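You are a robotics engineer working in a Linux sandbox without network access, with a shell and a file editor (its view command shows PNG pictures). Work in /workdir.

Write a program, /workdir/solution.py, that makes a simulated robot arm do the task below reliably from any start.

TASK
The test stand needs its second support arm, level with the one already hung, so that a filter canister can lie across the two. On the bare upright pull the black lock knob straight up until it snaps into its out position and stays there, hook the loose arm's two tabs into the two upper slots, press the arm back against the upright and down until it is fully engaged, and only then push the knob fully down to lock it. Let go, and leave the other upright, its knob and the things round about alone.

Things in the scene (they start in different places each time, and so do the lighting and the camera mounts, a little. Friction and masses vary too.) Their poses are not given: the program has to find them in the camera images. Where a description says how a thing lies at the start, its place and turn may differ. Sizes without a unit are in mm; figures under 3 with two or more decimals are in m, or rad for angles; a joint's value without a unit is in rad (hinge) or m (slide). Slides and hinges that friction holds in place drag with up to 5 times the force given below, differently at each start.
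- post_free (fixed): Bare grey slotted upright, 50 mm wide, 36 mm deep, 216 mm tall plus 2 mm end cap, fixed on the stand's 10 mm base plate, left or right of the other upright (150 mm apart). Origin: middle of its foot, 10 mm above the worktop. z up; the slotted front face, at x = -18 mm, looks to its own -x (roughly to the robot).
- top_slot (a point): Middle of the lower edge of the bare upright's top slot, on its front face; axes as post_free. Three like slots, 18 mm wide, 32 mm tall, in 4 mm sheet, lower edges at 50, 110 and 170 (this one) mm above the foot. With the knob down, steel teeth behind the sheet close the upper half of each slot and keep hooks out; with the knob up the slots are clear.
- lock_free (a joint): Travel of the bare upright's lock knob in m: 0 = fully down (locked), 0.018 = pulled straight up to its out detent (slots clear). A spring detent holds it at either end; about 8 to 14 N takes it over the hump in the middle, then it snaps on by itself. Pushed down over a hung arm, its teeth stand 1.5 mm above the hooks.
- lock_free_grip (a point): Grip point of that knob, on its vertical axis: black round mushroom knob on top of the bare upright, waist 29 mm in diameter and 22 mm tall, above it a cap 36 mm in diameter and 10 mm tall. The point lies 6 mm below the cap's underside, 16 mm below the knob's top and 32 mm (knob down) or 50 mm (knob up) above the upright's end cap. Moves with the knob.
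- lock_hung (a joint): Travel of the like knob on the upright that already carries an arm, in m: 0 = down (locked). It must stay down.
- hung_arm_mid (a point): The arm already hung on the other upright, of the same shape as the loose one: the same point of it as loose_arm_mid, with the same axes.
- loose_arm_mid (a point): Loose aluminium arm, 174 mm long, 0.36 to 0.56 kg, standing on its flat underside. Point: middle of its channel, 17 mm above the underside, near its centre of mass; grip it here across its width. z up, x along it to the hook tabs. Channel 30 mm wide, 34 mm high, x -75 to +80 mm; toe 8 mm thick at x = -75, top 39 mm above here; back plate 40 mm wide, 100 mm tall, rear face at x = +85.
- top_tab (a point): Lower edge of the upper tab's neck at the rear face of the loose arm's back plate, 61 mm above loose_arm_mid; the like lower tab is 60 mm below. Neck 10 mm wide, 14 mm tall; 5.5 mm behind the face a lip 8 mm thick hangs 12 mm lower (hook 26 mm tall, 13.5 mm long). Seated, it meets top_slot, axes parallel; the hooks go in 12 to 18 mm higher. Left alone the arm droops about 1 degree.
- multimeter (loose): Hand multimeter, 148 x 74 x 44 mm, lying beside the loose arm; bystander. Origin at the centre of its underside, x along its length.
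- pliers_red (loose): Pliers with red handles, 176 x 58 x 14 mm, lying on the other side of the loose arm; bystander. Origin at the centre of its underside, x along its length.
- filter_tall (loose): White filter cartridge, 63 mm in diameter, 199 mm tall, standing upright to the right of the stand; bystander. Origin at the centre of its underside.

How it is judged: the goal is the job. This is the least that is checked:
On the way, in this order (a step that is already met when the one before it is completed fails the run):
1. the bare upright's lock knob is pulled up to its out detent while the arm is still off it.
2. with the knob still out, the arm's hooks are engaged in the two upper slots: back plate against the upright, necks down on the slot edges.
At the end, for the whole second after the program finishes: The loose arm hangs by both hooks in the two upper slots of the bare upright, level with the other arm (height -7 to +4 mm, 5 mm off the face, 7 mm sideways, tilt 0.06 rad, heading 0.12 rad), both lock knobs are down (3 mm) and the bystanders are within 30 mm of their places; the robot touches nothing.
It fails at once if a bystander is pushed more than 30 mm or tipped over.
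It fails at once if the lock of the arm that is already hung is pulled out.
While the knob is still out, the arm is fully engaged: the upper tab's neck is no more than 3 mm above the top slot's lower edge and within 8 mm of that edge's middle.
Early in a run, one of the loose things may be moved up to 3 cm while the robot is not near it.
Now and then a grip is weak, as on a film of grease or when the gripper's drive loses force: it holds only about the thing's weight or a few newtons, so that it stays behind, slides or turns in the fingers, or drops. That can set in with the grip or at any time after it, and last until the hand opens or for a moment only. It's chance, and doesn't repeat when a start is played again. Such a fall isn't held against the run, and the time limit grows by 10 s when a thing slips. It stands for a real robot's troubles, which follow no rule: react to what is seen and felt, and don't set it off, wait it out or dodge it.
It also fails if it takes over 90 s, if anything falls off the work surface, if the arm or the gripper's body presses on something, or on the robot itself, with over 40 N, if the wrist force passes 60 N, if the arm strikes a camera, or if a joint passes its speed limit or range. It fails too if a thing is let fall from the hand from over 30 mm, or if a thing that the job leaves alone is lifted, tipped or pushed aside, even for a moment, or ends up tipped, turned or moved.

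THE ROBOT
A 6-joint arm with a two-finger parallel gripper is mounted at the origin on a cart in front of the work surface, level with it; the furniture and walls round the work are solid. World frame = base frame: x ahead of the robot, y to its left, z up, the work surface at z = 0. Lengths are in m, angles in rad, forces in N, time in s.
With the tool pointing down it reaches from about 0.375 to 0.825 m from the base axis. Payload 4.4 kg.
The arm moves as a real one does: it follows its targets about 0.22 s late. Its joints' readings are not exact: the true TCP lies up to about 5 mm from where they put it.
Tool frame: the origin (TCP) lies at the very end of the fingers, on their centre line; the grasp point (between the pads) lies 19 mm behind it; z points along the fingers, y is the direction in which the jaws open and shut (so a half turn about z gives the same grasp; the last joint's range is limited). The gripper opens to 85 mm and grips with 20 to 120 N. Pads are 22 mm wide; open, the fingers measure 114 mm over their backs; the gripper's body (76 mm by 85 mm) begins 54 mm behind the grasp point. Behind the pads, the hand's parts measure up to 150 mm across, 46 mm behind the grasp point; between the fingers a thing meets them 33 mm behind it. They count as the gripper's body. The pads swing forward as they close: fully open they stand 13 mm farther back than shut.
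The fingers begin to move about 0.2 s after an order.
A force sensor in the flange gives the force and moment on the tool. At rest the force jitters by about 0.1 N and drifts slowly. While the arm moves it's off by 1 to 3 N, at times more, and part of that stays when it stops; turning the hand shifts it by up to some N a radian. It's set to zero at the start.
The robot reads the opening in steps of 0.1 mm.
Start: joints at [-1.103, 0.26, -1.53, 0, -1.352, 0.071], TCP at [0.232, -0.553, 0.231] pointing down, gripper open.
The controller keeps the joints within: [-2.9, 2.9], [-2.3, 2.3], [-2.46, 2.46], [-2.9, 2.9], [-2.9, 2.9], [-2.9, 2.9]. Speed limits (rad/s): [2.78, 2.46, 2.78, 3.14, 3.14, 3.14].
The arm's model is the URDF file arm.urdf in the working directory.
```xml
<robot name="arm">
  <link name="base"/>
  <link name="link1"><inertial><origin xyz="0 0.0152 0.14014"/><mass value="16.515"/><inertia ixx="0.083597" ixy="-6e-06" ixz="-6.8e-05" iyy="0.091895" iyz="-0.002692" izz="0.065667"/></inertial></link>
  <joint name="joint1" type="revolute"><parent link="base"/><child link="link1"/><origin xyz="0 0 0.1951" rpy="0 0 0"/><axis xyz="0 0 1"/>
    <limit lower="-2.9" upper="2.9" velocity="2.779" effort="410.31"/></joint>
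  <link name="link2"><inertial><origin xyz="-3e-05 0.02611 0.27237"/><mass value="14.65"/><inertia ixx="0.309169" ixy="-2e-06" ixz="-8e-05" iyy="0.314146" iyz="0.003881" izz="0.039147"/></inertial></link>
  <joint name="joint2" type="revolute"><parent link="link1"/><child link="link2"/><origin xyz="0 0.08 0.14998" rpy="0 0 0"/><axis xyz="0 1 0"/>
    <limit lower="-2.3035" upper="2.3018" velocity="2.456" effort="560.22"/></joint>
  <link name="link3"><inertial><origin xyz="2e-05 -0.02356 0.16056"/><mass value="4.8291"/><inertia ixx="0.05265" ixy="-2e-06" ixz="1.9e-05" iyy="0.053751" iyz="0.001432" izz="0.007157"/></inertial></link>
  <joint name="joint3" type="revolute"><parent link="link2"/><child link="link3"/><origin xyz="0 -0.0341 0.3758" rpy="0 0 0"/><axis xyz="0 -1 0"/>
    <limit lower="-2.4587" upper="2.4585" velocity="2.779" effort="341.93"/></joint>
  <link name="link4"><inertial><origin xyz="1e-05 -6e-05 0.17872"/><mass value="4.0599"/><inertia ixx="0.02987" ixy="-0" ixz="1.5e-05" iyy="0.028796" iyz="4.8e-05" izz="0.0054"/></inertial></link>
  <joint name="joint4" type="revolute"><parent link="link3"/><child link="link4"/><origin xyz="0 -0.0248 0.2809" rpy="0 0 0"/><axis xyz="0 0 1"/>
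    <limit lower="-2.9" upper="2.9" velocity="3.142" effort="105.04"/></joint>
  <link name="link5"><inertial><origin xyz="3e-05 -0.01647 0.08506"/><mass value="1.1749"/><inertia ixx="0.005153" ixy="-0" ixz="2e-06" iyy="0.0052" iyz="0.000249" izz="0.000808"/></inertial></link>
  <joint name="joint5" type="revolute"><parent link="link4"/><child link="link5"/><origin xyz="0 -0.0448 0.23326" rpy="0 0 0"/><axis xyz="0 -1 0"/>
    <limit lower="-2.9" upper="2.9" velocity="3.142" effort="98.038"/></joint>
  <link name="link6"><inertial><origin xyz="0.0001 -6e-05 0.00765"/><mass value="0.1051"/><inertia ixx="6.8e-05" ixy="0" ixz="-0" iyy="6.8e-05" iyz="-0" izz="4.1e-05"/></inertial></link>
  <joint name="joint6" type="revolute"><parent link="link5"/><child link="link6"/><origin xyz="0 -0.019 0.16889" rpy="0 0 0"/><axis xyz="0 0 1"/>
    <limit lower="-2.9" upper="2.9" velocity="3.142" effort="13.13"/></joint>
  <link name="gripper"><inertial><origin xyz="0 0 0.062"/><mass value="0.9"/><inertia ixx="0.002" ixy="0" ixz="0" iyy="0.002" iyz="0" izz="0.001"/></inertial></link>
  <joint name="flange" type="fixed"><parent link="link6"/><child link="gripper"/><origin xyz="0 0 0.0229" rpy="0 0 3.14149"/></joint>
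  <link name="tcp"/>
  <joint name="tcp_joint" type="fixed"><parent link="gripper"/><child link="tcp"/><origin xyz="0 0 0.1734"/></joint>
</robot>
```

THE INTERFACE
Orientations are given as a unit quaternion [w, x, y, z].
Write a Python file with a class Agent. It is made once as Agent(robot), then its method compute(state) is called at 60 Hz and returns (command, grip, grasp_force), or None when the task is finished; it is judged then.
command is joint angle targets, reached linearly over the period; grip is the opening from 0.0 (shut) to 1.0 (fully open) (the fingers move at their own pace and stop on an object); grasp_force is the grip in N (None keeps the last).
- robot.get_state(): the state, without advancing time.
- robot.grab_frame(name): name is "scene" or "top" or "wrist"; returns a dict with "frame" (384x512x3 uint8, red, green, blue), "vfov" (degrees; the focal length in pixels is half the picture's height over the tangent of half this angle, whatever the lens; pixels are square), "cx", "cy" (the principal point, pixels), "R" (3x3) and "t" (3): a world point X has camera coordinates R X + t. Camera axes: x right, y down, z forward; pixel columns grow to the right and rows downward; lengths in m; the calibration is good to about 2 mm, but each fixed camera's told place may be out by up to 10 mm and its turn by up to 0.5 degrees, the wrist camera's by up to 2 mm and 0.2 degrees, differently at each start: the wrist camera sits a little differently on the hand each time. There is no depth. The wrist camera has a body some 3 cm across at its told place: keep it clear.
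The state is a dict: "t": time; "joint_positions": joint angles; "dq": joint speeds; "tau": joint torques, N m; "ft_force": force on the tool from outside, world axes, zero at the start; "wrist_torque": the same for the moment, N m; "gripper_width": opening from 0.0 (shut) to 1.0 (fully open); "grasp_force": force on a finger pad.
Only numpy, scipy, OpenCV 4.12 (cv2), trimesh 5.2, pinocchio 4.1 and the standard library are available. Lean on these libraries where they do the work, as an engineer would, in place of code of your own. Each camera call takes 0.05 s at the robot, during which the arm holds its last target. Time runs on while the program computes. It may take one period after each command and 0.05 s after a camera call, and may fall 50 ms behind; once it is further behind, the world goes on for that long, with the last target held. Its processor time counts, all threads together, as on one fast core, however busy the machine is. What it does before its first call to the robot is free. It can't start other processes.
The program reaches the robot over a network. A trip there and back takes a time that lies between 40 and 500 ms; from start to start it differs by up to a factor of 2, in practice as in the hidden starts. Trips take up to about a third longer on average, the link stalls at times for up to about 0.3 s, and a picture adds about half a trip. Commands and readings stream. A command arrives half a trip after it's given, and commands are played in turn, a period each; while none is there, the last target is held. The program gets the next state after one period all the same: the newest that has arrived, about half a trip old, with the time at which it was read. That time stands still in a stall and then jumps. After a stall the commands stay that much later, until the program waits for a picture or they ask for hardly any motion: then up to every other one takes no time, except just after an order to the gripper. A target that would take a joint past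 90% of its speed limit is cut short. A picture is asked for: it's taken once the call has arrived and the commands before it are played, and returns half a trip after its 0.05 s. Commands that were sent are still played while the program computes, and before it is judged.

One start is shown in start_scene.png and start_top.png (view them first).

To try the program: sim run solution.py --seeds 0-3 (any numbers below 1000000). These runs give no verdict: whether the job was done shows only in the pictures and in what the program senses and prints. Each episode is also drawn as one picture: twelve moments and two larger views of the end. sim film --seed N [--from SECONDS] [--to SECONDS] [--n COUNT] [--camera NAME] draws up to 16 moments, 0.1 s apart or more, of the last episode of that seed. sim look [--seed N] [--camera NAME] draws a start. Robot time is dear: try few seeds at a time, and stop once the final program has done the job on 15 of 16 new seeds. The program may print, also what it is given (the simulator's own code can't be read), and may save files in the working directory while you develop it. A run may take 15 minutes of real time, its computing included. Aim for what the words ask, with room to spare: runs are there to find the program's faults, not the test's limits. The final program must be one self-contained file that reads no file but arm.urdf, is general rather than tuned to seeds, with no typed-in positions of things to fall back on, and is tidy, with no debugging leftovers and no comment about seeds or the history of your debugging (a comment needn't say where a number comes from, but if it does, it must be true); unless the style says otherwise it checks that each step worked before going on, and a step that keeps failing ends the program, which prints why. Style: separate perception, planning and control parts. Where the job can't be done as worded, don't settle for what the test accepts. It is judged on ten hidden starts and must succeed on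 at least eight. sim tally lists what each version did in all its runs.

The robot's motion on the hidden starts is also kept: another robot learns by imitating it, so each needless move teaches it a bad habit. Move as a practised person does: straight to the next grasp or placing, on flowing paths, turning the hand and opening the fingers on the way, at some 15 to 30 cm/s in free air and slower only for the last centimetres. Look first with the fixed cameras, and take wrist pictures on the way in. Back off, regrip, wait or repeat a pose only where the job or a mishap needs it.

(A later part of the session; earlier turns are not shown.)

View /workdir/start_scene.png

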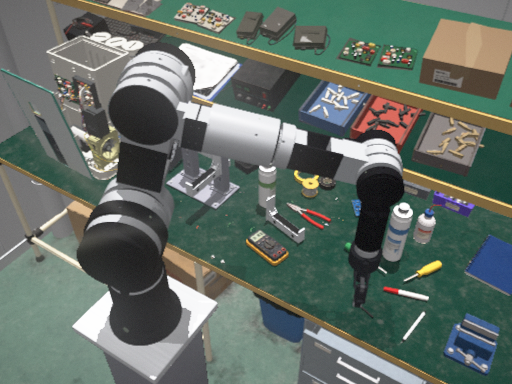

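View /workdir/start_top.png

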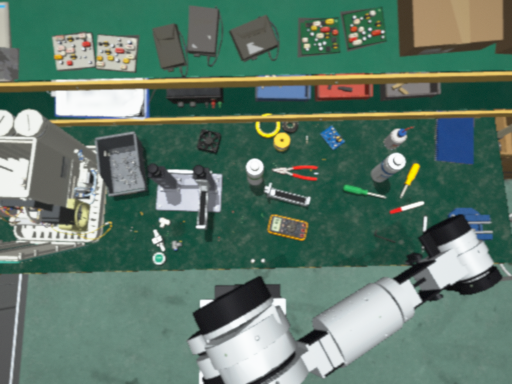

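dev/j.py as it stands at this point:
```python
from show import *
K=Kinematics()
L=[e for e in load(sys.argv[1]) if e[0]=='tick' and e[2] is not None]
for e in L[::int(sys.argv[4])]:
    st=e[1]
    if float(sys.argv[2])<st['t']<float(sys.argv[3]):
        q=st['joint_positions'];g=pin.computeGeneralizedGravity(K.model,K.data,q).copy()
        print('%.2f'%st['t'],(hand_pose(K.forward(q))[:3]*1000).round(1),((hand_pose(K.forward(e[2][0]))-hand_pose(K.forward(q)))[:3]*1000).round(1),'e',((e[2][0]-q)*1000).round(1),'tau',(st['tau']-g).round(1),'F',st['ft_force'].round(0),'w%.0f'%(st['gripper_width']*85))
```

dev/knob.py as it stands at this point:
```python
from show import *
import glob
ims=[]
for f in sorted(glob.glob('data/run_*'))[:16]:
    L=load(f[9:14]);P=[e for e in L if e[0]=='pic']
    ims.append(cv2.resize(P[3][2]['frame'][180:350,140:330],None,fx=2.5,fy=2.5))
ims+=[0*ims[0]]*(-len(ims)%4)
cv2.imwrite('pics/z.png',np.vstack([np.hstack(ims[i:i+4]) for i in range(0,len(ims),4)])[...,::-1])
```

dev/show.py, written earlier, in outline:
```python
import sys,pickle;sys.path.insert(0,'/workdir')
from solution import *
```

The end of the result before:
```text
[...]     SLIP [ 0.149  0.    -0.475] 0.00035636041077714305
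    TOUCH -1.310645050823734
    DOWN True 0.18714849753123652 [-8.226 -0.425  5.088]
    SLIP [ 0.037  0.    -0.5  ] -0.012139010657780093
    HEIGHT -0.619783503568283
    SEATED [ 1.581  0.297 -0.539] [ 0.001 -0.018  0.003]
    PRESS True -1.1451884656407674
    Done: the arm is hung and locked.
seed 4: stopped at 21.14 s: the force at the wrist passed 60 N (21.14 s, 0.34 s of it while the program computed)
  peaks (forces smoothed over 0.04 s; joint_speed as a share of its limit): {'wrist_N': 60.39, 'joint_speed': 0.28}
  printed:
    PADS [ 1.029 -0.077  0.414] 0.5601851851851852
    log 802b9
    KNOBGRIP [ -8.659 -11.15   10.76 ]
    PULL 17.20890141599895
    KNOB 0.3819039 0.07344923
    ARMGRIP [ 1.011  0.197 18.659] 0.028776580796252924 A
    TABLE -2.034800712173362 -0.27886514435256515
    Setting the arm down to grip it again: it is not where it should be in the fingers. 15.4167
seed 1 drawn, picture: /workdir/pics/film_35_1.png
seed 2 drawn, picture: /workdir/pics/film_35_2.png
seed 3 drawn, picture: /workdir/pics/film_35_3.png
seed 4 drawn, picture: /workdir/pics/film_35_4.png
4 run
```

```bash
cd /workdir; python dev/j.py f61d8 14 17 4 | cut -c1-170; python dev/show.py 802b9 11 22 12| cut -c1-200 | tail -n +12; python dev/knob.py
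```

View /workdir/pics/m.png

View /workdir/pics/film_35_4.png

```text
14.07 [523.  108.1 139.8] [4.7 1.  0.2] e [-1.7 12.5 12.7  1.6  0.4 -2.1] tau [-20.7  31.5  31.    6.1   7.   -0.7] F [-0.  9. -3.] w29
14.14 [523.7 108.3 139.5] [-0.5  0.   0.4] e [ 0.3 -2.8 -2.   0.1  0.4  0.3] tau [-20.8  30.8  35.6   4.9   7.2  -0.8] F [-16.   6.  -3.] w29
14.22 [524.2 108.4 138.8] [-1.3 -0.1  1.1] e [ 0.9 -7.2 -5.2 -0.5  0.6  1. ] tau [-20.7  26.2  40.1   4.8   7.3  -0.7] F [-23.   5.   0.] w29
14.28 [524.4 108.4 138.2] [-2.9 -0.3  1.7] e [  1.6 -13.3 -10.   -0.9   0.4   1.9] tau [-19.   -7.2  29.6   4.4   7.3  -0.7] F [-24.   6.   0.] w29
14.34 [524.3 108.4 138. ] [-5.6 -0.7  1.9] e [  2.6 -21.4 -17.6  -1.3   0.2   3.1] tau [-16.8 -19.6  18.    4.4   7.2  -0.5] F [-24.   6.  -1.] w29
14.41 [524.3 108.4 138. ] [-9.4 -1.3  1.9] e [  4.  -31.8 -27.7  -1.8  -0.2   4.8] tau [-14.2 -46.    3.5   4.2   7.1  -0.4] F [-24.   6.  -1.] w29
14.47 [524.3 108.4 138.2] [-13.3  -1.9   1.7] e [  5.5 -42.2 -38.1  -2.3  -0.6   6.5] tau [-10.  -72.5 -18.2   3.9   7.   -0.2] F [-27.   5.  -5.] w29
14.54 [523.9 108.2 138.7] [-16.8  -2.4   1.2] e [  7.  -50.6 -46.7  -2.8  -1.5   8.4] tau [ -3.9 -87.5 -29.7   3.5   6.7   0.2] F [-16.   8.  -4.] w29
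14.61 [522.6 107.8 139.3] [-19.5  -2.5   0.6] e [  8.5 -55.9 -52.6  -3.2  -2.6  10.1] tau [  3.5 -83.9 -37.3   2.9   6.3   0.7] F [ 1. 10. -3.] w29
14.68 [520.3 107.  140. ] [-21.   -2.4  -0.1] e [ 10.1 -58.2 -55.6  -3.7  -3.4  10. ] tau [ 15.7 -85.8 -45.4   1.7   5.5   0.7] F [ 2.  9. -3.] w29
14.74 [516.4 105.8 140.2] [-21.1  -1.8  -0.4] e [ 11.6 -57.6 -54.9  -4.3  -4.4   9.9] tau [ 27.9 -74.6 -40.7   0.3   4.5   0.7] F [ 2.  8. -3.] w29
14.81 [511.6 104.9 140.2] [-20.1  -1.5  -0.3] e [ 12.  -54.8 -51.6  -4.8  -5.5   9.5] tau [ 27.  -55.6 -31.   -1.3   3.1   0.7] F [ 1.  9. -4.] w29
14.88 [506.8 104.7 140.4] [-18.4  -1.7  -0.5] e [ 10.9 -49.3 -46.4  -5.2  -6.4   8.9] tau [ 23.4 -38.  -24.6  -3.2   1.2   0.7] F [ 1.  9. -3.] w29
14.93 [502.9 104.8 140.8] [-16.3  -2.1  -0.9] e [  9.2 -42.2 -40.2  -5.5  -7.    8. ] tau [ 20.9 -28.1 -23.4  -5.   -0.7   0.7] F [ 0.  9. -3.] w29
15.01 [498.6 105.  141.4] [-12.6  -2.4  -1.6] e [  6.3 -29.4 -29.3  -5.6  -7.2   6. ] tau [ 19.2 -20.  -23.9  -7.5  -3.7   0.7] F [ 1.  8. -3.] w29
15.07 [495.4 104.9 141.8] [-9.4 -2.3 -1.9] e [  4.  -18.6 -19.8  -4.5  -7.2   4.2] tau [ 18.3 -11.1 -21.7  -6.9  -6.6   0.7] F [ 1.  9. -3.] w29
15.28 [488.2 103.5 141.1] [-2.1 -0.9 -1.3] e [ 0.5 -1.1 -3.  -1.4 -2.6  1. ] tau [ 18.9  -3.6 -16.8  -6.7  -6.1   0.7] F [ 1.  9. -4.] w29
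15.33 [487.5 103.2 140.7] [-0.8 -0.5 -0.9] e [ 0.   1.6 -0.2 -1.  -1.5  0.3] tau [ 19.6 -14.2 -20.   -6.7  -6.1   0.7] F [ 1.  9. -4.] w29
15.41 [487.1 103.  140.4] [ 1.5 -0.1 -0.9] e [-0.9  7.3  4.8 -0.4  0.3 -0.8] tau [ 20.3 -13.  -22.9  -6.7  -6.1   0.7] F [ 1.  9. -3.] w29
15.47 [487.  102.9 140.4] [ 4.4  0.5 -1.2] e [-2.  16.1 12.1  0.1  2.3 -2.2] tau [ 19.8  -5.3 -22.   -6.7  -6.1   0.7] F [ 1.  9. -3.] w29
15.53 [487.  102.9 140.4] [ 7.7  1.  -1.6] e [-3.4 26.4 20.5  0.6  4.2 -3.7] tau [ 17.3  21.4 -12.6  -6.7  -5.9   0.6] F [ 1.  9. -3.] w29
15.53 [487.  102.9 140.4] [11.   1.5 -2.1] e [-4.8 36.6 28.9  1.   6.1 -5.2] tau [ 17.3  21.4 -12.6  -6.7  -5.9   0.6] F [ 1.  9. -3.] w29
15.67 [486.5 102.8 139.1] [14.8  2.2 -1.2] e [-6.1 44.1 37.3  1.4  7.8 -6.7] tau [ 6.4 74.8 35.9 -6.3 -3.4  0. ] F [ 1.  9. -3.] w29
15.73 [486.3 102.7 137.4] [18.3  2.8  0.1] e [-7.4 48.7 44.2  1.7  9.5 -8.1] tau [-0.4 68.2 48.6 -6.  -1.4 -0.4] F [ 0.  9. -4.] w29
15.80 [487.8 103.2 136.4] [19.7  2.7  0.7] e [-8.5 49.7 46.2  2.1 10.7 -9.1] tau [-10.1  62.6  48.5  -5.5   1.3  -0.9] F [ 0.  9. -4.] w29
15.88 [491.1 104.3 136.5] [18.5  1.9  0.5] e [-9.4 45.2 41.8  2.4 11.6 -7.8] tau [-23.7  51.8  39.4  -4.8   5.2  -0.7] F [-0.  9. -3.] w29
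15.93 [494.3 105.2 136.6] [16.8  1.3  0.3] e [-9.5 40.  36.7  2.5 11.9 -7. ] tau [-26.9  41.8  32.3  -4.    8.6  -0.7] F [-0.  9. -3.] w29
16.00 [498.8 106.  136.8] [13.5  0.7  0.1] e [-8.5 32.5 30.   2.7  8.7 -5.9] tau [-24.1  29.1  27.6  -3.    6.6  -0.7] F [ 1.  8. -3.] w29
16.07 [502.6 106.1 136.5] [10.9  0.8  0.4] e [-6.8 25.6 24.6  2.9  6.2 -5. ] tau [-20.8  15.9  25.2  -2.    6.8  -0.7] F [ 0.  9. -3.] w29
16.13 [505.5 106.  135.9] [9.2 1.1 1. ] e [-5.1 20.3 20.9  3.   4.6 -4.2] tau [-18.9   6.   25.   -0.8   6.9  -0.7] F [ 0.  9. -3.] w29
16.21 [508.  105.8 135.5] [7.9 1.4 1.4] e [-3.7 16.4 18.2  3.2  3.2 -3.6] tau [-18.5   5.   26.7   0.6   6.9  -0.7] F [ 0.  9. -3.] w29
16.27 [509.6 105.7 135.6] [7.5 1.7 1.3] e [-3.  16.  17.8  3.3  2.5 -3.4] tau [-19.   11.7  28.7   1.6   6.9  -0.7] F [ 0. 10. -3.] w29
16.33 [511.2 105.9 136.1] [7.  1.7 0.8] e [-2.7 16.4 17.5  3.5  2.  -3.2] tau [-19.7  23.2  30.4   2.9   7.   -0.7] F [ 1.  9. -3.] w29
16.41 [513.1 106.1 136.9] [ 6.3  1.6 -0. ] e [-2.5 17.3 16.9  3.7  1.5 -2.9] tau [-20.4  35.1  31.    4.5   7.   -0.7] F [ 0.  9. -3.] w29
16.47 [514.5 106.3 137.5] [ 6.   1.6 -0.6] e [-2.4 18.5 17.1  3.8  1.2 -2.9] tau [-20.6  40.7  30.8   5.7   6.9  -0.7] F [ 0.  9. -3.] w29
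16.54 [516.2 106.6 138. ] [ 5.5  1.5 -1.1] e [-2.3 18.5 16.4  4.   0.9 -2.8] tau [-20.8  42.2  30.2   7.4   6.9  -0.7] F [ 0.  9. -3.] w29
16.60 [517.3 107.  138. ] [ 5.7  1.3 -1. ] e [-2.3 18.7 16.6  3.1  0.8 -2.8] tau [-20.7  40.   30.    6.    6.9  -0.7] F [ 0.  9. -3.] w29
16.67 [518.3 107.4 137.6] [ 5.8  1.1 -0.7] e [-2.3 18.1 16.5  2.   0.7 -2.8] tau [-20.8  35.9  30.2   5.9   7.   -0.7] F [ 0.  9. -3.] w29
16.73 [519.3 107.6 137.2] [ 6.   1.1 -0.3] e [-2.3 17.3 16.5  1.8  0.6 -2.7] tau [-20.7  32.   30.5   6.1   7.   -0.7] F [ 0.  9. -3.] w29
16.80 [520.3 107.7 136.9] [6.1 1.1 0. ] e [-2.2 16.5 16.4  1.5  0.5 -2.7] tau [-20.6  29.6  30.8   6.    7.   -0.7] F [ 0.  9. -3.] w29
16.87 [521.4 107.9 136.7] [5.9 1.1 0.3] e [-2.1 15.4 15.8  1.3  0.4 -2.5] tau [-20.6  29.2  30.9   6.    7.   -0.7] F [ 1.  9. -3.] w29
16.93 [522.6 108.2 136.7] [5.4 1.  0.3] e [-1.9 14.1 14.4  1.1  0.3 -2.3] tau [-20.6  30.2  30.8   6.    7.   -0.7] F [ 0.  9. -3.] w29
     fit [ 0.637  0.185 -0.   ] [ 0.002  0.    -0.095] 0.9 238
4.19 pull_knob/approach/until [ 0.584  0.223  0.324 -0.122  0.293] [51.6 33.6 -9.7] F [ 4.8 -2.8  0. ] M [0.02 0.03 0.04] w 84.9 g 0 cpu 125
5.36 pull_knob/grip/until [ 0.645  0.259  0.283 -0.092  0.302] [-0.9 -0.2 -8.6] F [ 4.  -1.3 -0.4] M [-0.03  0.07  0.03] w 58.0 g 0 cpu 1
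5.86 pull_knob/push [ 0.645  0.258  0.275 -0.095  0.3  ] [-0.4  0.4 -0.7] F [-12.4 -12.6  18.3] M [-2.11  2.04 -0.67] w 34.9 g 24 cpu 0
6.99 pull_knob/release/until [ 0.645  0.258  0.287 -0.096  0.296] [0.  0.8 4. ] F [ 9.6  7.2 -3.7] M [ 1.71 -0.51  0.57] w 34.9 g 25 cpu 1
  PIC 3 wrist 7.475
  PIC 4 top 7.6
     fit [ 0.548 -0.196  0.017] [ 0.    -0.    -2.406] 0.76 346
     fit [ 0.534 -0.209  0.017] [-0.     0.     0.749] 0.56 345
     fit [ 0.606 -0.073  0.017] [-0.    -0.    -0.109] 0.24 355
7.33 hang_arm/pick/approach/until [ 0.645  0.258  0.289 -0.096  0.296] [-0.   0.9  2.3] F [ 5.4 -2.2  0.3] M [-0.05  0.03  0.03] w 43.2 g 0 cpu 351
  PIC 5 wrist 10.5167
     fit [ 0.557 -0.197  0.015] [ 0.    -0.    -2.376] 0.97 279
10.37 hang_arm/pick/approach/until [ 0.558 -0.172  0.174  0.686  0.033] [-11.7 -23.9 -77. ] F [ 9.  -0.3 -0.4] M [-0.04 -0.26  0.1 ] w 54.0 g 0 cpu 56
11.11 hang_arm/pick/approach/until [ 0.549 -0.197  0.06   0.76  -0.003] [  5.8  -2.1 -31.4] F [ 8.9  0.2 -0.3] M [ 0.01 -0.28  0.11] w 54.0 g 0 cpu 0
11.32 hang_arm/pick/approach/until [ 0.553 -0.199  0.037  0.765 -0.003] [  2.   -0.8 -15.9] F [ 9.1  0.3 -0.4] M [ 0.   -0.29  0.1 ] w 54.0 g 0 cpu 0
11.42 hang_arm/pick/grip/until [ 0.554 -0.199  0.029  0.765 -0.002] [ 1.  -0.4 -7.9] F [ 9.1  0.5 -0.3] M [ 0.02 -0.29  0.09] w 54.0 g 0 cpu 0
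11.51 hang_arm/pick/grip/until [ 0.554 -0.199  0.024  0.766 -0.002] [ 0.6 -0.2 -3.2] F [ 9.8  0.6 -0.3] M [ 0.01 -0.28  0.11] w 54.0 g 0 cpu 0
11.72 hang_arm/pick/grip/until [ 0.556 -0.2    0.022  0.766  0.   ] [-0.7  0.2 -1.3] F [ 9.9  0.5 -0.3] M [ 0.01 -0.31  0.11] w 49.4 g 0 cpu 0
11.92 hang_arm/pick/grip/until [ 0.556 -0.2    0.022  0.766  0.001] [-1.3  0.4 -1.5] F [ 9.3  1.9 33. ] M [ 0.41 -0.06  0.11] w 28.8 g 91 cpu 0
  PIC 6 wrist 12.0833
     fit [ 0.558 -0.198  0.015] [ 0.003  0.005 -2.37 ] 0.62 137
     fit [ 0.559 -0.197  0.014] [ 0.002  0.041 -2.369] 0.61 135
11.93 hang_arm/carry/approach/until [ 0.556 -0.2    0.022  0.766  0.001] [-1.3  0.4 -1.5] F [ 9.   1.7 33.7] M [ 0.36 -0.03  0.12] w 28.8 g 91 cpu 95
12.27 hang_arm/carry/approach/until [ 0.556 -0.2    0.022  0.766  0.001] [-1.3  0.4  6.2] F [ 9.3  1.7 33.3] M [ 0.37 -0.03  0.13] w 28.8 g 91 cpu 0
12.47 hang_arm/carry/approach/until [ 0.556 -0.2    0.023  0.766  0.001] [-1.3  0.4 35.4] F [11.  -0.3 12.1] M [-0.01 -0.41  0.13] w 28.8 g 89 cpu 1
12.68 hang_arm/carry/approach/until [ 0.552 -0.199  0.031  0.766 -0.005] [ 2.4  1.9 73.6] F [ 9.7  0.9 -5.6] M [ 0.02 -0.3   0.1 ] w 28.8 g 89 cpu 0
12.87 hang_arm/carry/approach/until [ 0.553 -0.199  0.064  0.807 -0.003] [-0.8 13.9 92.8] F [ 9.6  1.3 -5.6] M [ 0.02 -0.3   0.09] w 28.8 g 89 cpu 0
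13.07 hang_arm/carry/approach/until [ 0.553 -0.198  0.116  0.958  0.   ] [-6.1 37.5 88.2] F [10.7  1.1 -4.9] M [ 0.01 -0.32  0.12] w 28.8 g 89 cpu 1
13.27 hang_arm/carry/approach/until [ 0.551 -0.185  0.165  1.144  0.   ] [-11.   62.6  76.4] F [10.3  2.5 -3.4] M [ 0.04 -0.34  0.12] w 28.8 g 89 cpu 0
13.47 hang_arm/carry/approach/until [ 0.547 -0.157  0.212  1.358 -0.   ] [-15.   82.1  52.1] F [10.9  2.7 -3.7] M [ 0.05 -0.34  0.12] w 28.8 g 89 cpu 0
13.68 hang_arm/carry/approach/until [ 0.543 -0.118  0.251  1.565 -0.002] [-20.6  94.9  24.2] F [ 9.   5.1 -3.8] M [ 0.11 -0.28  0.13] w 28.8 g 89 cpu 0
13.88 hang_arm/carry/approach/until [ 0.537 -0.07   0.275  1.773 -0.006] [-23.2  99.7   0.5] F [ 9.6  5.4 -4.7] M [ 0.17 -0.26  0.13] w 28.8 g 89 cpu 1
14.07 hang_arm/carry/approach/until [ 0.528 -0.017  0.283  1.981 -0.008] [-22.1 100.  -15.7] F [10.7  7.9 -4.6] M [ 0.2  -0.26  0.12] w 28.8 g 89 cpu 0
14.26 hang_arm/carry/approach/until [ 0.519  0.032  0.283  2.171 -0.008] [-20.8 102.5 -29.8] F [ 9.1  6.8 -4.4] M [ 0.23 -0.24  0.13] w 28.8 g 89 cpu 1
14.47 hang_arm/carry/approach/until [ 0.509  0.086  0.276  2.388 -0.008] [-16.2  97.2 -43.7] F [ 7.3  6.  -2.7] M [ 0.25 -0.22  0.09] w 28.8 g 89 cpu 0
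14.67 hang_arm/carry/approach/until [ 0.504  0.138  0.264  2.596 -0.013] [-13.4  90.9 -60.7] F [ 6.6  8.7 -3.6] M [ 0.27 -0.16  0.09] w 28.8 g 89 cpu 0
14.88 hang_arm/carry/approach/until [ 0.498  0.189  0.24   2.812 -0.013] [ -5.9  72.6 -69.7] F [ 6.7  8.7 -4.8] M [ 0.28 -0.14  0.08] w 28.8 g 89 cpu 0
15.07 hang_arm/carry/approach/until [ 0.493  0.229  0.207  2.97  -0.006] [  4.7  43.  -61.4] F [ 4.   9.  -4.9] M [ 0.31 -0.08  0.08] w 28.8 g 89 cpu 0
  PIC 7 wrist 15.4167
     fit [0.494 0.263 0.155] [ 0.002  0.034 -0.095] 0.55 137
     fit [0.493 0.263 0.154] [ 0.002  0.037 -0.096] 0.57 136
15.21 hang_arm/set_down/approach/until [ 0.494  0.251  0.183  3.02  -0.004] [  5.7  21.8 -43.4] F [ 5.1  9.3 -4.6] M [ 0.36 -0.11  0.07] w 28.8 g 89 cpu 103
15.48 hang_arm/set_down/approach/until [0.499 0.268 0.147 3.042 0.002] [ 1.   4.6 -6.9] F [ 4.1  8.7 -5.1] M [ 0.29 -0.13  0.05] w 28.8 g 89 cpu 0
15.68 hang_arm/set_down/approach/until [0.499 0.271 0.141 3.046 0.002] [ 0.5 -0.1 31.8] F [ 4.2  8.4 -3.8] M [ 0.29 -0.12  0.05] w 28.8 g 89 cpu 0
15.88 hang_arm/set_down/approach/until [0.499 0.271 0.153 2.983 0.005] [  1.8 -10.5  72.9] F [ 5.1  7.8 -5.6] M [ 0.26 -0.12  0.07] w 28.8 g 89 cpu 0
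16.07 hang_arm/set_down/approach/until [0.5   0.269 0.195 2.852 0.002] [  3.9 -30.1  79.5] F [ 4.1  8.2 -4.9] M [ 0.33 -0.14  0.09] w 28.8 g 89 cpu 1
16.27 hang_arm/set_down/approach/until [ 0.503  0.26   0.241  2.72  -0.005] [  4.2 -54.9  75.5] F [ 6.3  9.1 -4.3] M [ 0.31 -0.2   0.11] w 28.8 g 89 cpu 0
16.48 hang_arm/set_down/approach/until [ 0.505  0.237  0.279  2.561 -0.001] [  8.  -76.9  66. ] F [ 5.8  9.3 -3.5] M [ 0.32 -0.2   0.1 ] w 28.8 g 89 cpu 0
16.68 hang_arm/set_down/approach/until [ 0.51   0.204  0.317  2.396 -0.002] [  8.7 -94.9  42.6] F [ 8.2  6.9 -4.3] M [ 0.29 -0.23  0.09] w 28.8 g 89 cpu 1
16.88 hang_arm/set_down/approach/until [ 0.517  0.156  0.346  2.212 -0.003] [   8.7 -101.    15.2] F [ 8.1  9.1 -3.8] M [ 0.29 -0.24  0.11] w 28.8 g 89 cpu 0
17.08 hang_arm/set_down/approach/until [ 0.523  0.105  0.359  2.034 -0.002] [   8.3 -102.1   -7.8] F [ 9.5  7.1 -4. ] M [ 0.25 -0.26  0.14] w 28.8 g 89 cpu 0
17.28 hang_arm/set_down/approach/until [ 0.53   0.052  0.361  1.857 -0.001] [  7.3 -98.7 -29.9] F [ 9.6  6.2 -3.3] M [ 0.2  -0.31  0.13] w 28.8 g 89 cpu 1
17.48 hang_arm/set_down/approach/until [ 0.537 -0.     0.359  1.679 -0.001] [  5.4 -91.7 -56.1] F [11.1  5.1 -3.7] M [ 0.18 -0.31  0.13] w 28.8 g 89 cpu 0
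17.68 hang_arm/set_down/approach/until [ 0.544 -0.049  0.338  1.501  0.001] [  3.8 -81.6 -72.4] F [11.   3.9 -4. ] M [ 0.11 -0.3   0.13] w 28.8 g 89 cpu 0
17.88 hang_arm/set_down/approach/until [ 0.55  -0.094  0.308  1.324  0.003] [  1.5 -68.2 -85.5] F [10.1  4.  -4.1] M [ 0.09 -0.31  0.12] w 28.8 g 89 cpu 0
18.07 hang_arm/set_down/approach/until [ 0.555 -0.131  0.272  1.153  0.005] [ -1.1 -53.3 -98.9] F [10.8  1.5 -3.5] M [ 0.05 -0.27  0.11] w 28.8 g 89 cpu 0
18.27 hang_arm/set_down/approach/until [ 0.559 -0.162  0.228  0.977  0.007] [  -4.2  -34.1 -104.2] F [ 9.9  1.4 -5.2] M [ 0.03 -0.3   0.13] w 28.8 g 89 cpu 0
18.48 hang_arm/set_down/approach/until [ 0.562 -0.183  0.179  0.836  0.009] [ -7.  -15.5 -88.2] F [ 9.   1.1 -3.4] M [-0.01 -0.28  0.11] w 28.8 g 89 cpu 0
18.68 hang_arm/set_down/approach/until [ 0.563 -0.194  0.131  0.786  0.007] [ -7.7  -5.  -62.3] F [ 8.6  0.5 -4.8] M [-0.   -0.26  0.1 ] w 28.8 g 89 cpu 0
18.87 hang_arm/set_down/approach/until [ 0.562 -0.197  0.098  0.775  0.006] [ -7.   -1.6 -49.1] F [ 9.8 -0.1 -3.9] M [ 0.01 -0.31  0.1 ] w 28.8 g 89 cpu 0
19.08 hang_arm/set_down/approach/until [ 0.558 -0.199  0.069  0.769  0.002] [ -2.3  -0.1 -32.3] F [ 9.5 -0.  -4.7] M [ 0.02 -0.27  0.12] w 28.8 g 89 cpu 0
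19.28 hang_arm/set_down/approach/until [ 0.556 -0.2    0.048  0.767  0.001] [ -0.7   0.5 -11.6] F [ 9.5 -0.  -4.7] M [ 0.01 -0.31  0.11] w 28.8 g 89 cpu 0
19.40 hang_arm/set_down/push [ 0.555 -0.199  0.04   0.766 -0.   ] [ 0.5 -0.  -3.1] F [ 9.   0.3 -4.4] M [ 0.03 -0.29  0.12] w 28.8 g 89 cpu 0
19.48 hang_arm/set_down/push [ 0.555 -0.199  0.037  0.766 -0.   ] [ 0.8 -0.2 -0.6] F [ 9.4  0.3 -4.3] M [ 0.02 -0.28  0.09] w 28.8 g 89 cpu 0
19.67 hang_arm/set_down/push [ 0.555 -0.199  0.037  0.766  0.001] [-0.   0.1 -1.9] F [ 9.5  0.7 -3.9] M [ 0.03 -0.32  0.11] w 28.8 g 89 cpu 0
19.88 hang_arm/set_down/push [ 0.556 -0.199  0.037  0.766  0.002] [-0.9  0.3 -4.3] F [ 9.3  0.5 -3.7] M [ 0.03 -0.28  0.11] w 28.8 g 89 cpu 0
20.08 hang_arm/set_down/push [ 0.557 -0.199  0.035  0.766  0.003] [-1.1  0.3 -5.4] F [ 9.6  0.4 -4. ] M [ 0.02 -0.31  0.09] w 28.8 g 89 cpu 0
20.28 hang_arm/set_down/push [ 0.555 -0.199  0.031  0.766  0.001] [ 0.5 -0.1 -3.2] F [ 9.6 -0.  -3.7] M [ 0.   -0.3   0.11] w 28.8 g 89 cpu 0
20.48 hang_arm/set_down/push [ 0.555 -0.199  0.028  0.766  0.001] [ 0.4 -0.1 -3.1] F [ 9.9  0.4 -3.7] M [ 0.03 -0.32  0.11] w 28.8 g 89 cpu 0
20.68 hang_arm/set_down/push [ 0.556 -0.199  0.027  0.766  0.002] [-0.1  0.  -3.7] F [ 9.2 -0.1 -3.7] M [-0.01 -0.29  0.11] w 28.8 g 89 cpu 0
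20.88 hang_arm/set_down/push [ 0.556 -0.199  0.024  0.765  0.002] [-0.3 -0.2 -3.7] F [ 9.2  0.2 -3.8] M [ 0.01 -0.3   0.1 ] w 28.8 g 89 cpu 0
21.02 hang_arm/set_down/release/until [ 0.556 -0.199  0.022  0.765  0.002] [-0.4 -0.2  2. ] F [ 4.8  4.2 19.3] M [0.46 0.43 0.08] w 28.8 g 92 cpu 0
21.08 hang_arm/set_down/release/until [ 0.556 -0.199  0.022  0.765  0.002] [-0.4 -0.2  2.1] F [ 0.2  7.6 63. ] M [1.02 1.18 0.05] w 28.8 g 98 cpu 0
```

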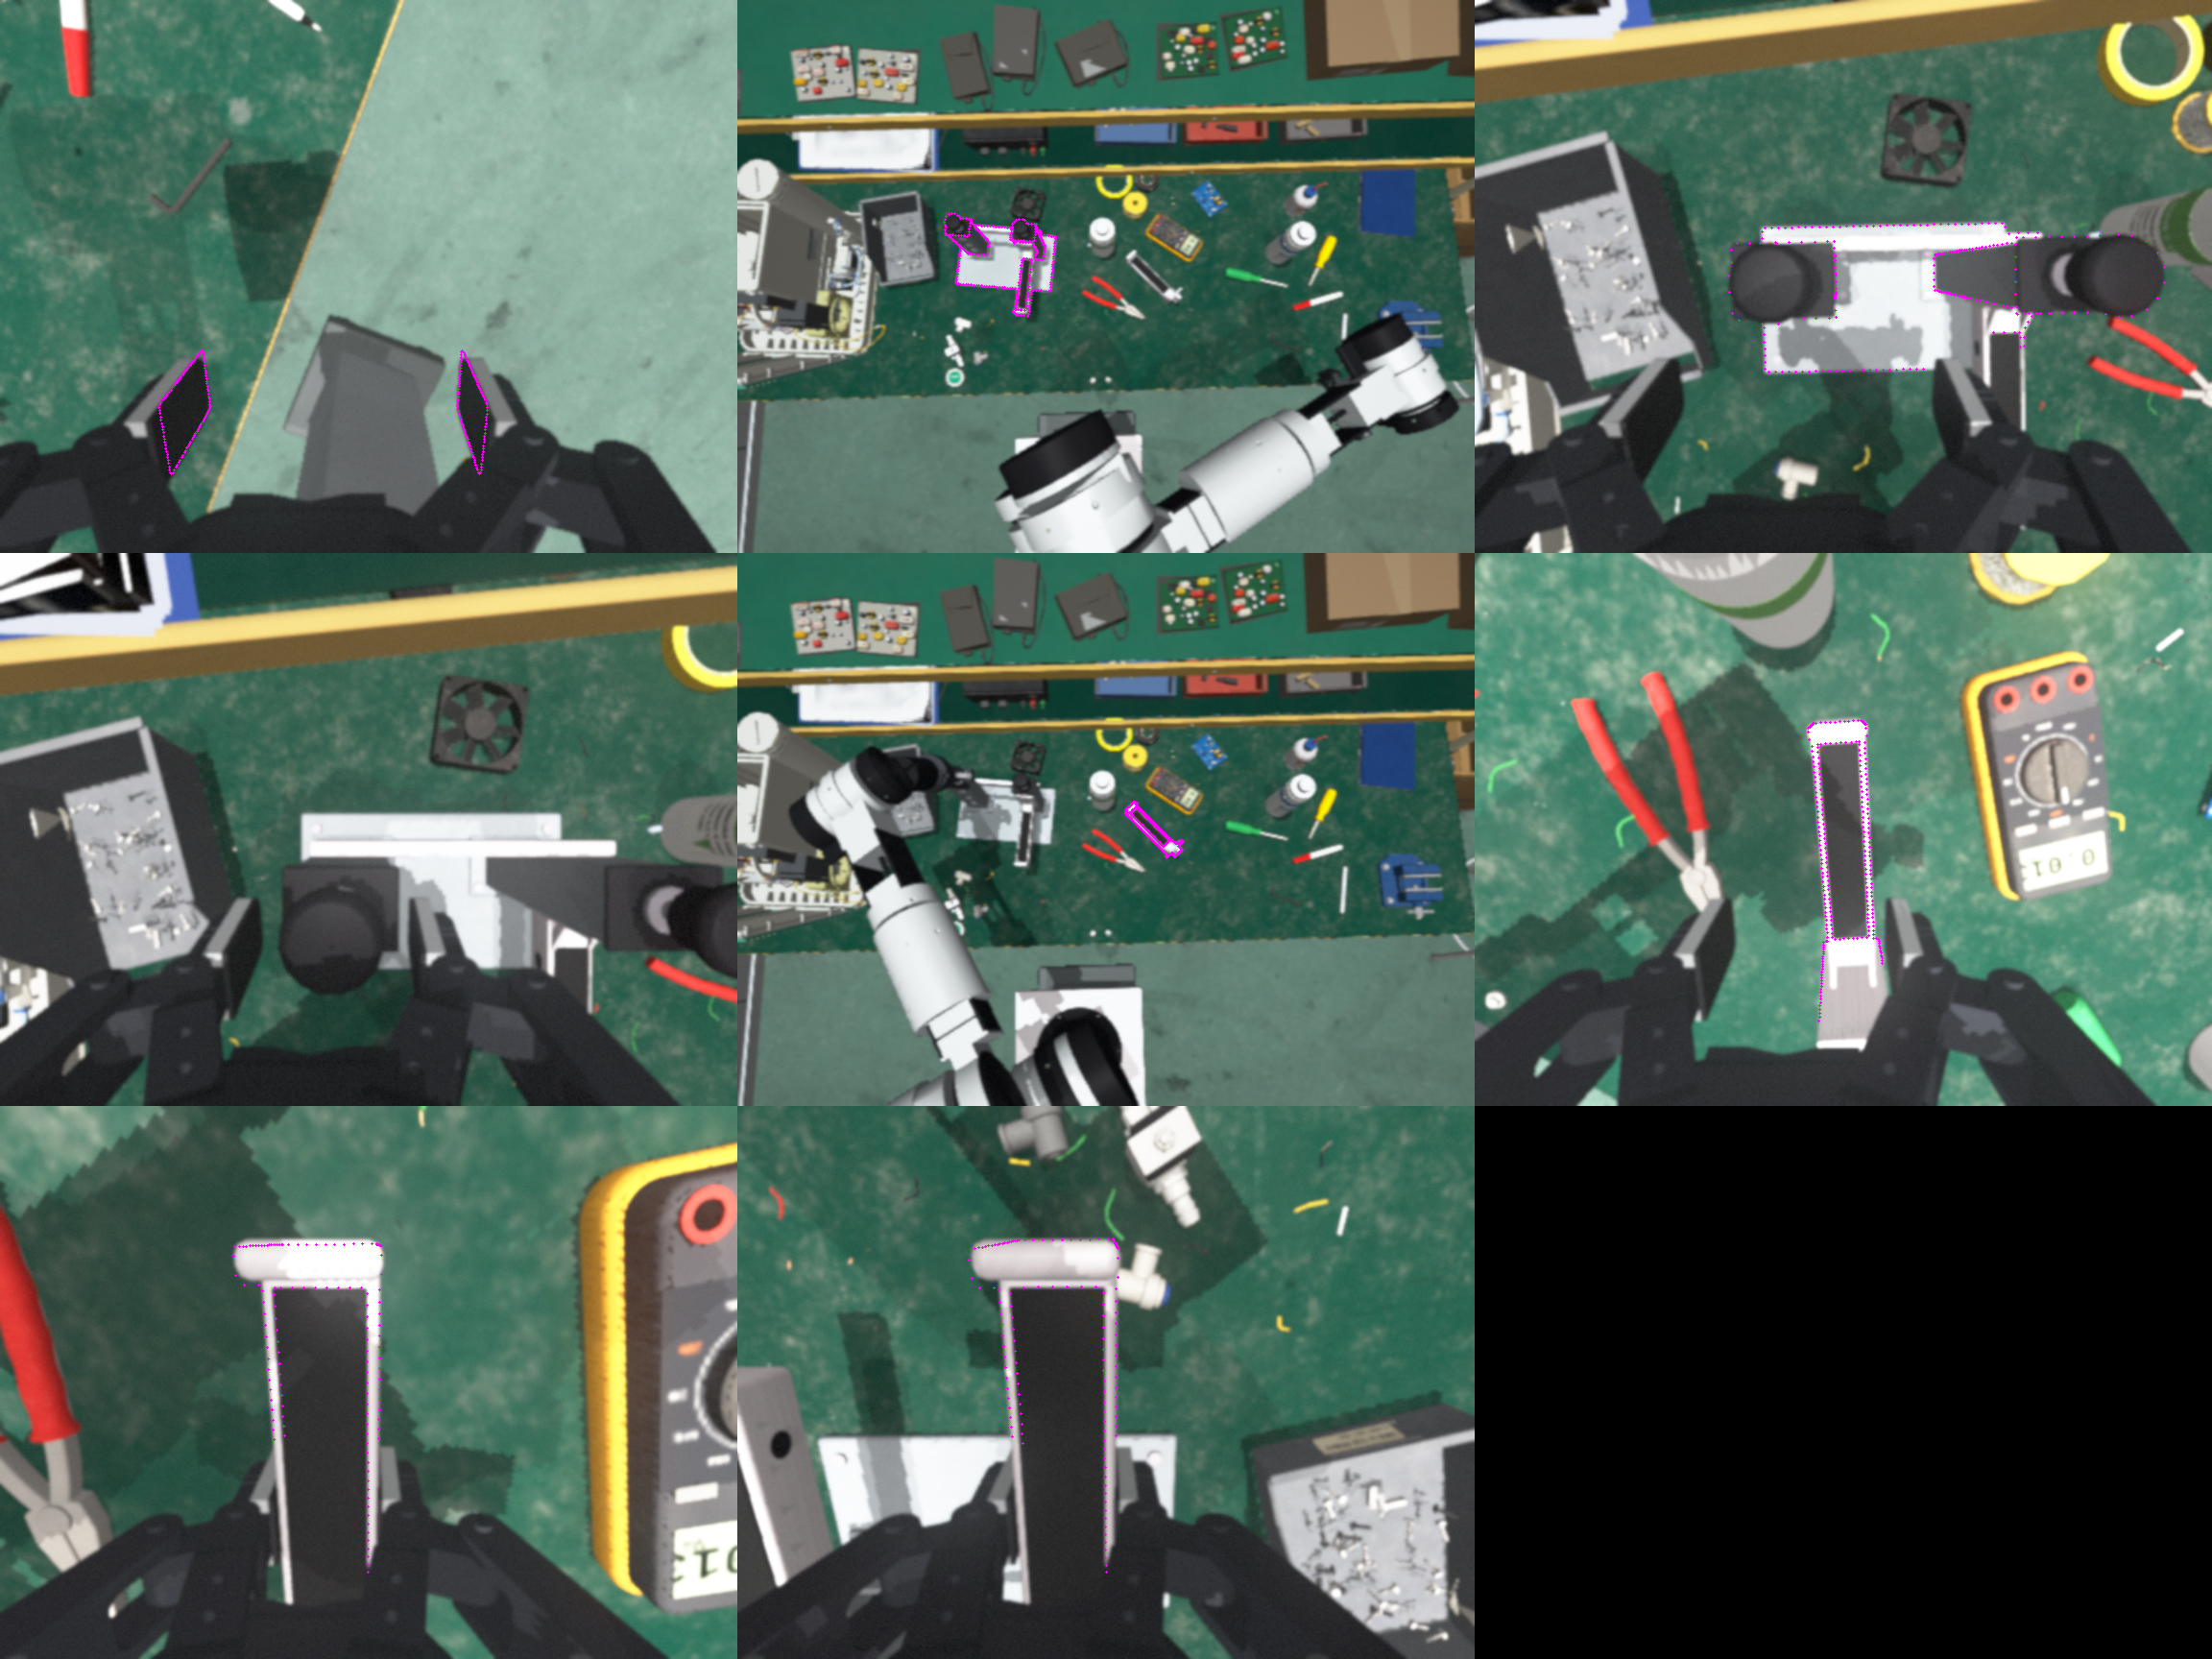

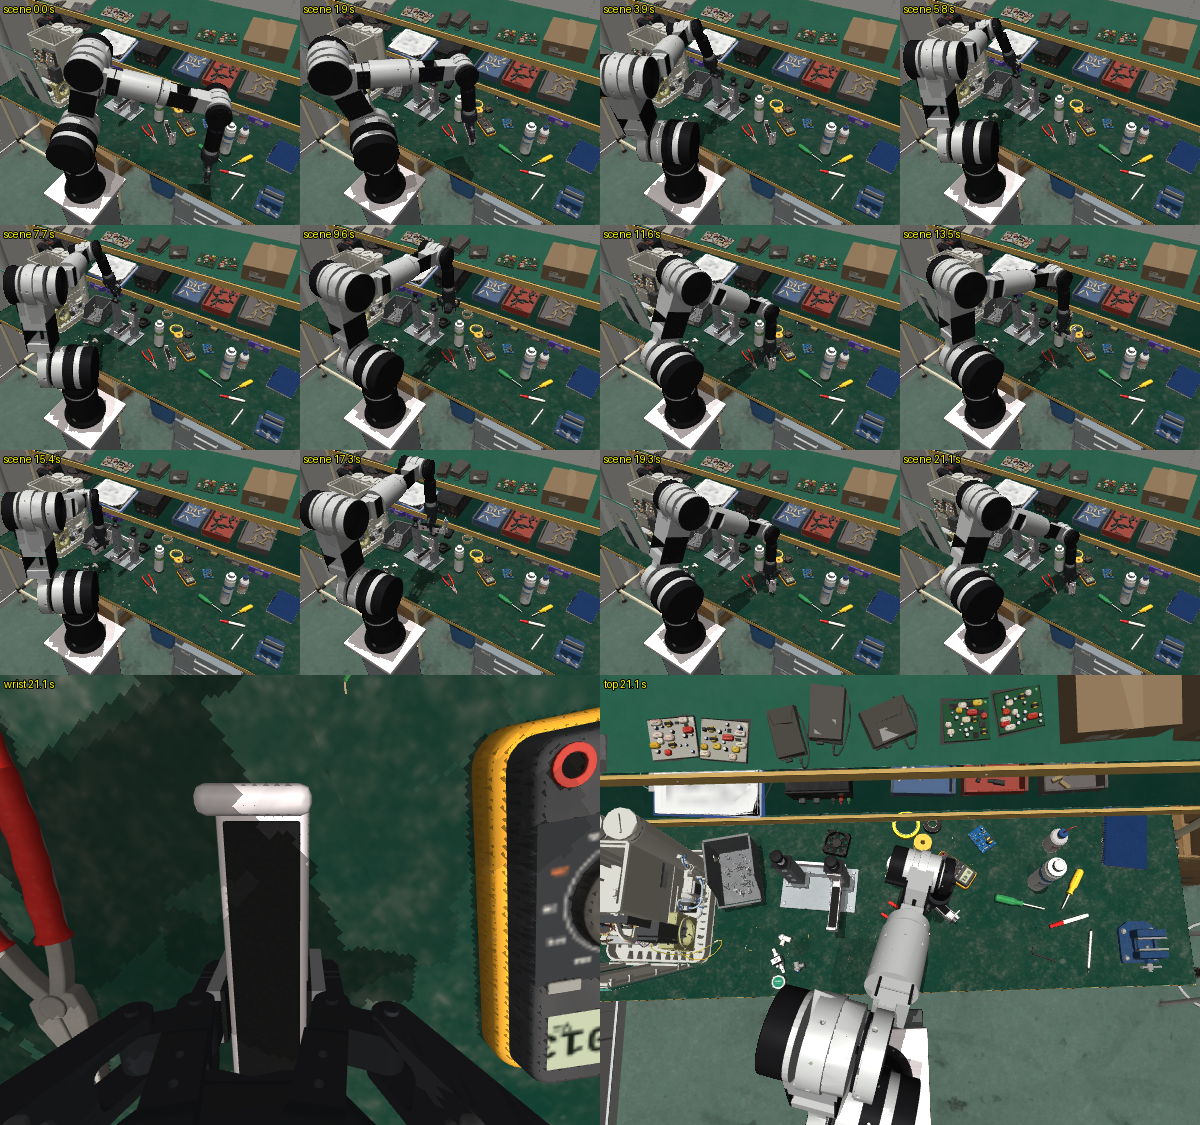

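```bash
cd /workdir; cat > dev/k2.py <<'E'
from show import *
import glob,io,contextlib
for f in sorted(glob.glob('data/run_*')):
    L=load(f[9:14]);I=[k for k,e in enumerate(L) if e[0]=='pic'];P=[L[k] for k in I];K=Kinematics();W=Perception()
    with contextlib.redirect_stdout(io.StringIO()): W.calibrate_wrist(P[0][2],K.forward(P[0][3]['joint_positions']))
    W.find_stand(View(P[1][2]));W.track_stand(W.wrist_view(P[2][2],.085)[0],0)
    v=W.wrist_view(P[3][2],P[3][3]['gripper_width']*.085)[0]
    m=Model(stand_solids(W.side,0)[:4],.004);m=Model(post_solids(W.side,0)[1:2],.002,.03)
    sc=[scan(W.knob_models[W.side,0],v,W.stand*placed(z=z*MM),twists(x=(.0005,.0005),y=(.0005,.0005)),1.)[0] for z in range(0,24,2)]
    print(f,np.round(sc,2))
E
python dev/k2.py; python dev/j.py 327c3 5 7.3 4 | cut -c1-30,120-; python dev/j.py 327c3 19.5 22.5 4 | cut -c1-50,120-
```

```text
data/run_27082.pkl [-0.03 -0.01  0.01  0.15  0.43  0.81  0.92  0.89  0.74  0.42  0.28  0.16]
data/run_327c3.pkl [0.08 0.1  0.19 0.4  0.61 0.66 0.66 0.51 0.28 0.23 0.18 0.08]
data/run_56d72.pkl [0.04 0.08 0.2  0.37 0.64 0.75 0.75 0.65 0.3  0.09 0.06 0.06]
data/run_802b9.pkl [-0.02  0.    0.08  0.29  0.59  0.76  0.75  0.67  0.32  0.14  0.08  0.06]
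data/run_c6a9f.pkl [-0.07 -0.05 -0.05 -0.05 -0.07 -0.07  0.21  0.59  0.75  0.75  0.58  0.23]
data/run_f61d8.pkl [0.06 0.1  0.2  0.44 0.76 0.82 0.8  0.6  0.32 0.19 0.11 0.04]
data/run_fa6a1.pkl [0.04 0.06 0.1  0.23 0.58 0.88 0.93 0.92 0.71 0.34 0.19 0.11]
5.06 [576.4  16.3 278.8] [-0.40.6] F [-5. -1.  8.] w35
5.12 [576.1  16.2 278.8] [-0.20.5] F [7. 0. 4.] w35
5.19 [575.9  16.2 279.6] [ 0. 0.5] F [ 20.   2. -15.] w35
5.25 [575.9  16.2 280.9] [ 0.10.4] F [ 20.   2. -12.] w35
5.33 [575.9  16.2 283.2] [-0. 0.4] F [ 17.   3. -10.] w35
5.39 [576.   16.2 285.5] [-0.10.3] F [13.  4. -8.] w35
5.46 [576.   16.2 287.6] [-0.10.3] F [11.  4. -6.] w35
5.52 [576.   16.2 289.1] [-0.10.2] F [10.  5. -6.] w35
5.59 [576.   16.1 290.6] [-0.1 [10.  5. -5.] w35
5.64 [576.   16.1 291.3] [-0.1 [10.  5. -4.] w35
5.72 [576.1  16.1 292. ] [-0.2 [ 7.  5. -3.] w35
5.78 [576.1  16.2 292. ] [-0.2 [ 7.  5. -2.] w35
5.86 [576.   16.1 292. ] [-0.1 [-3. -0. -1.] w38
6.27 [576.1  16.1 293. ] [-0.2 [-2.  0. -1.] w54
6.33 [576.2  16.1 293.7] [-0.2 [-2.  0. -1.] w54
6.39 [576.2  16.1 294.2] [-0.3 [-2.  0. -1.] w54
6.47 [576.2  16.1 294.5] [-0.30.6] F [-2.  0. -1.] w54
6.53 [576.3  16.1 294.7] [-0.50.7] F [-3.  0. -1.] w54
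6.60 [575.2  16.  294.7] [-0.50.8] F [-2.  0. -1.] w54
6.66 [573.1  15.7 296. ] [-1.50. ] F [-3.  1. -2.] w54
6.73 [572.4  16.1 302.7] [ -6.   1. ] F [-3.  0. -2.] w54
6.80 [573.   17.  312.3] [-13.   1.3] F [-2.  1. -2.] w54
6.85 [573.1  15.5 320.1] [-20.  -7.2   1.2] F [-2.  1. -2.] w54
6.92 [571.3   9.9 330.1] [-25.  -6.9   1.2] F [-2.  1. -0.] w54
6.99 [568.2   2.9 336.7] [-29.  -6.4   1.1] F [-1.  1. -1.] w54
7.07 [564.3  -5.8 342.7] [-31.  -6.7   1. ] F [-1.  0.  1.] w54
7.12 [559.7 -13.5 343.8] [-33.   1. ] F [-1.  1. -1.] w54
7.20 [552.4 -24.8 340.9] [-32.   1. ] F [-1.  0. -0.] w54
7.26 [546.3 -34.3 336.6] [-32.   1. ] F [-1.  0. -1.] w54
19.57 [528.8  14.8 338.2] [37.5  1.7  3.1] e [ -8.-0.7] F [-2.  1.  0.] w0
19.63 [539.4  15.2 344.9] [30.1  1.4 -8.4] e [-7.3F [-2.  0.  0.] w0
19.70 [549.2  15.6 347.2] [ 21.4   1.1 -16. ] e [-7] F [-2.  1.  0.] w0
19.76 [556.   15.8 346.2] [ 14.8   0.8 -20. ] e [-7] F [-1. -0.  0.] w0
19.82 [560.5  15.9 342. ] [ 10.4   0.7 -20. ] e [-7] F [-1. -0. -0.] w0
19.90 [563.6  16.1 335.4] [  7.2   0.5 -16.6] e [ 3  -0.7] F [-3.  0. -1.] w0
19.96 [566.6  16.3 332. ] [  4.2   0.3 -15.6] e [ 6  -0.7] F [-3.  0. -1.] w0
20.03 [570.   16.6 330.1] [  0.9   0.1 -16.1] e [ 5  -0.7] F [-3.  0. -0.] w0
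20.09 [571.4  16.7 328.8] [ -0.6  -0.1 -17.1] e [ 5  -0.7] F [-3.  0. -1.] w0
20.16 [571.7  16.7 326.1] [ -0.9  -0.1 -16.7] e [ 5  -0.7] F [-3. -0. -1.] w0
20.22 [571.3  16.7 322.9] [ -0.4  -0.1 -15.9] e [ 6  -0.7] F [-3.  0. -1.] w0
20.30 [570.7  16.6 318.1] [  0.1  -0.  -13. ] e [ 7  -0.6] F [-3.  1. -1.] w0
20.36 [570.6  16.6 315. ] [  0.3   0.  -11.1] e [ 7  -0.6] F [-3.  1. -1.] w0
20.43 [570.7  16.6 311.3] [ 0.1  0.  -8.2] e [ -0.-0.5] F [-4.  0.  3.] w-0
20.49 [570.7  16.6 308.8] [ 0.1  0.  -6.1] e [-0.1F [-4.  0.  2.] w-0
20.56 [570.7  16.6 306.4] [ 0.1  0.  -4. ] e [-0. F [-3.  0.  0.] w0
20.62 [570.7  16.6 304.5] [ 0.1  0.  -2.6] e [-0. F [-2. -0. -1.] w0
20.70 [570.6  16.6 303.3] [ 0.2  0.1 -1.7] e [ 0. F [-3. -0. -0.] w0
20.76 [570.7  16.6 302.8] [ 0.1  0.  -1.7] e [ 0. F [-3. -0. -1.] w0
20.82 [570.8  16.6 302.6] [-0.   0.  -1.8] e [ 0. F [-3.  0. -1.] w0
20.89 [570.9  16.6 302.3] [-0.1  0.  -2. ] e [ 0. F [-2. -0. -0.] w0
20.97 [571.   16.6 302. ] [-0.1  0.  -2. ] e [ 0. F [-2.  0. -1.] w0
21.02 [571.   16.6 301.7] [-0.1 -0.  -2.1] e [ 0. F [-3.  0. -1.] w0
21.10 [570.9  16.6 301.3] [-0.1 -0.  -2.1] e [-0. F [-3.  0. -0.] w0
21.17 [570.9  16.6 300.9] [-0.1 -0.  -2.2] e [-0. F [-3.  0. -0.] w0
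21.23 [570.9  16.6 300.5] [-0.  -0.  -2.2] e [ 0. F [-2.  0. -0.] w0
21.30 [570.9  16.6 300. ] [-0. -0. -2.] e [ 0.   1-3. -0. -0.] w0
21.36 [570.9  16.6 299.4] [-0.  -0.  -1.9] e [ 0. F [-3.  0.  0.] w0
21.42 [571.   16.6 299. ] [-0.1 -0.   0.2] e [-0. F [-6. -0. 13.] w-0
21.50 [571.1  16.6 299. ] [-0.2 -0.   1.7] e [ 0. F [-9. -0. 16.] w-0
21.56 [571.1  16.6 299. ] [-0.2 -0.   6.2] e [  0. 0.8] F [-9. -0. 16.] w-0
21.63 [571.1  16.7 299. ] [-0.2 -0.  14.2] e [ -0. 0.8] F [-9. -0. 15.] w-0
21.70 [571.1  16.6 299. ] [-0.2 -0.  23.9] e [  0. 0.8] F [-9. -0. 16.] w-0
21.77 [571.   16.6 299. ] [-0.1 -0.  33.8] e [  0. 0.7] F [-6. -0. 16.] w-0
21.82 [569.8  16.5 299.5] [ 1.   0.1 41.9] e [  0. 0.6] F [-2. -0. -1.] w-0
21.89 [567.4  16.2 302.5] [ 3.4  0.5 44.4] e [  0. 0.5] F [-2. -0. -2.] w0
21.96 [567.4  16.1 309.9] [ 3.5  0.5 38.9] e [  0. 0.3] F [-3.  1. -2.] w0
22.03 [569.6  16.3 322.7] [ 1.3  0.3 26.4] e [ -0. 0.1] F [-3.  0. -2.] w0
22.08 [571.3  16.5 331.7] [-0.5  0.2 17.5] e [  0.-0. ] F [-2.  0. -1.] w0
```

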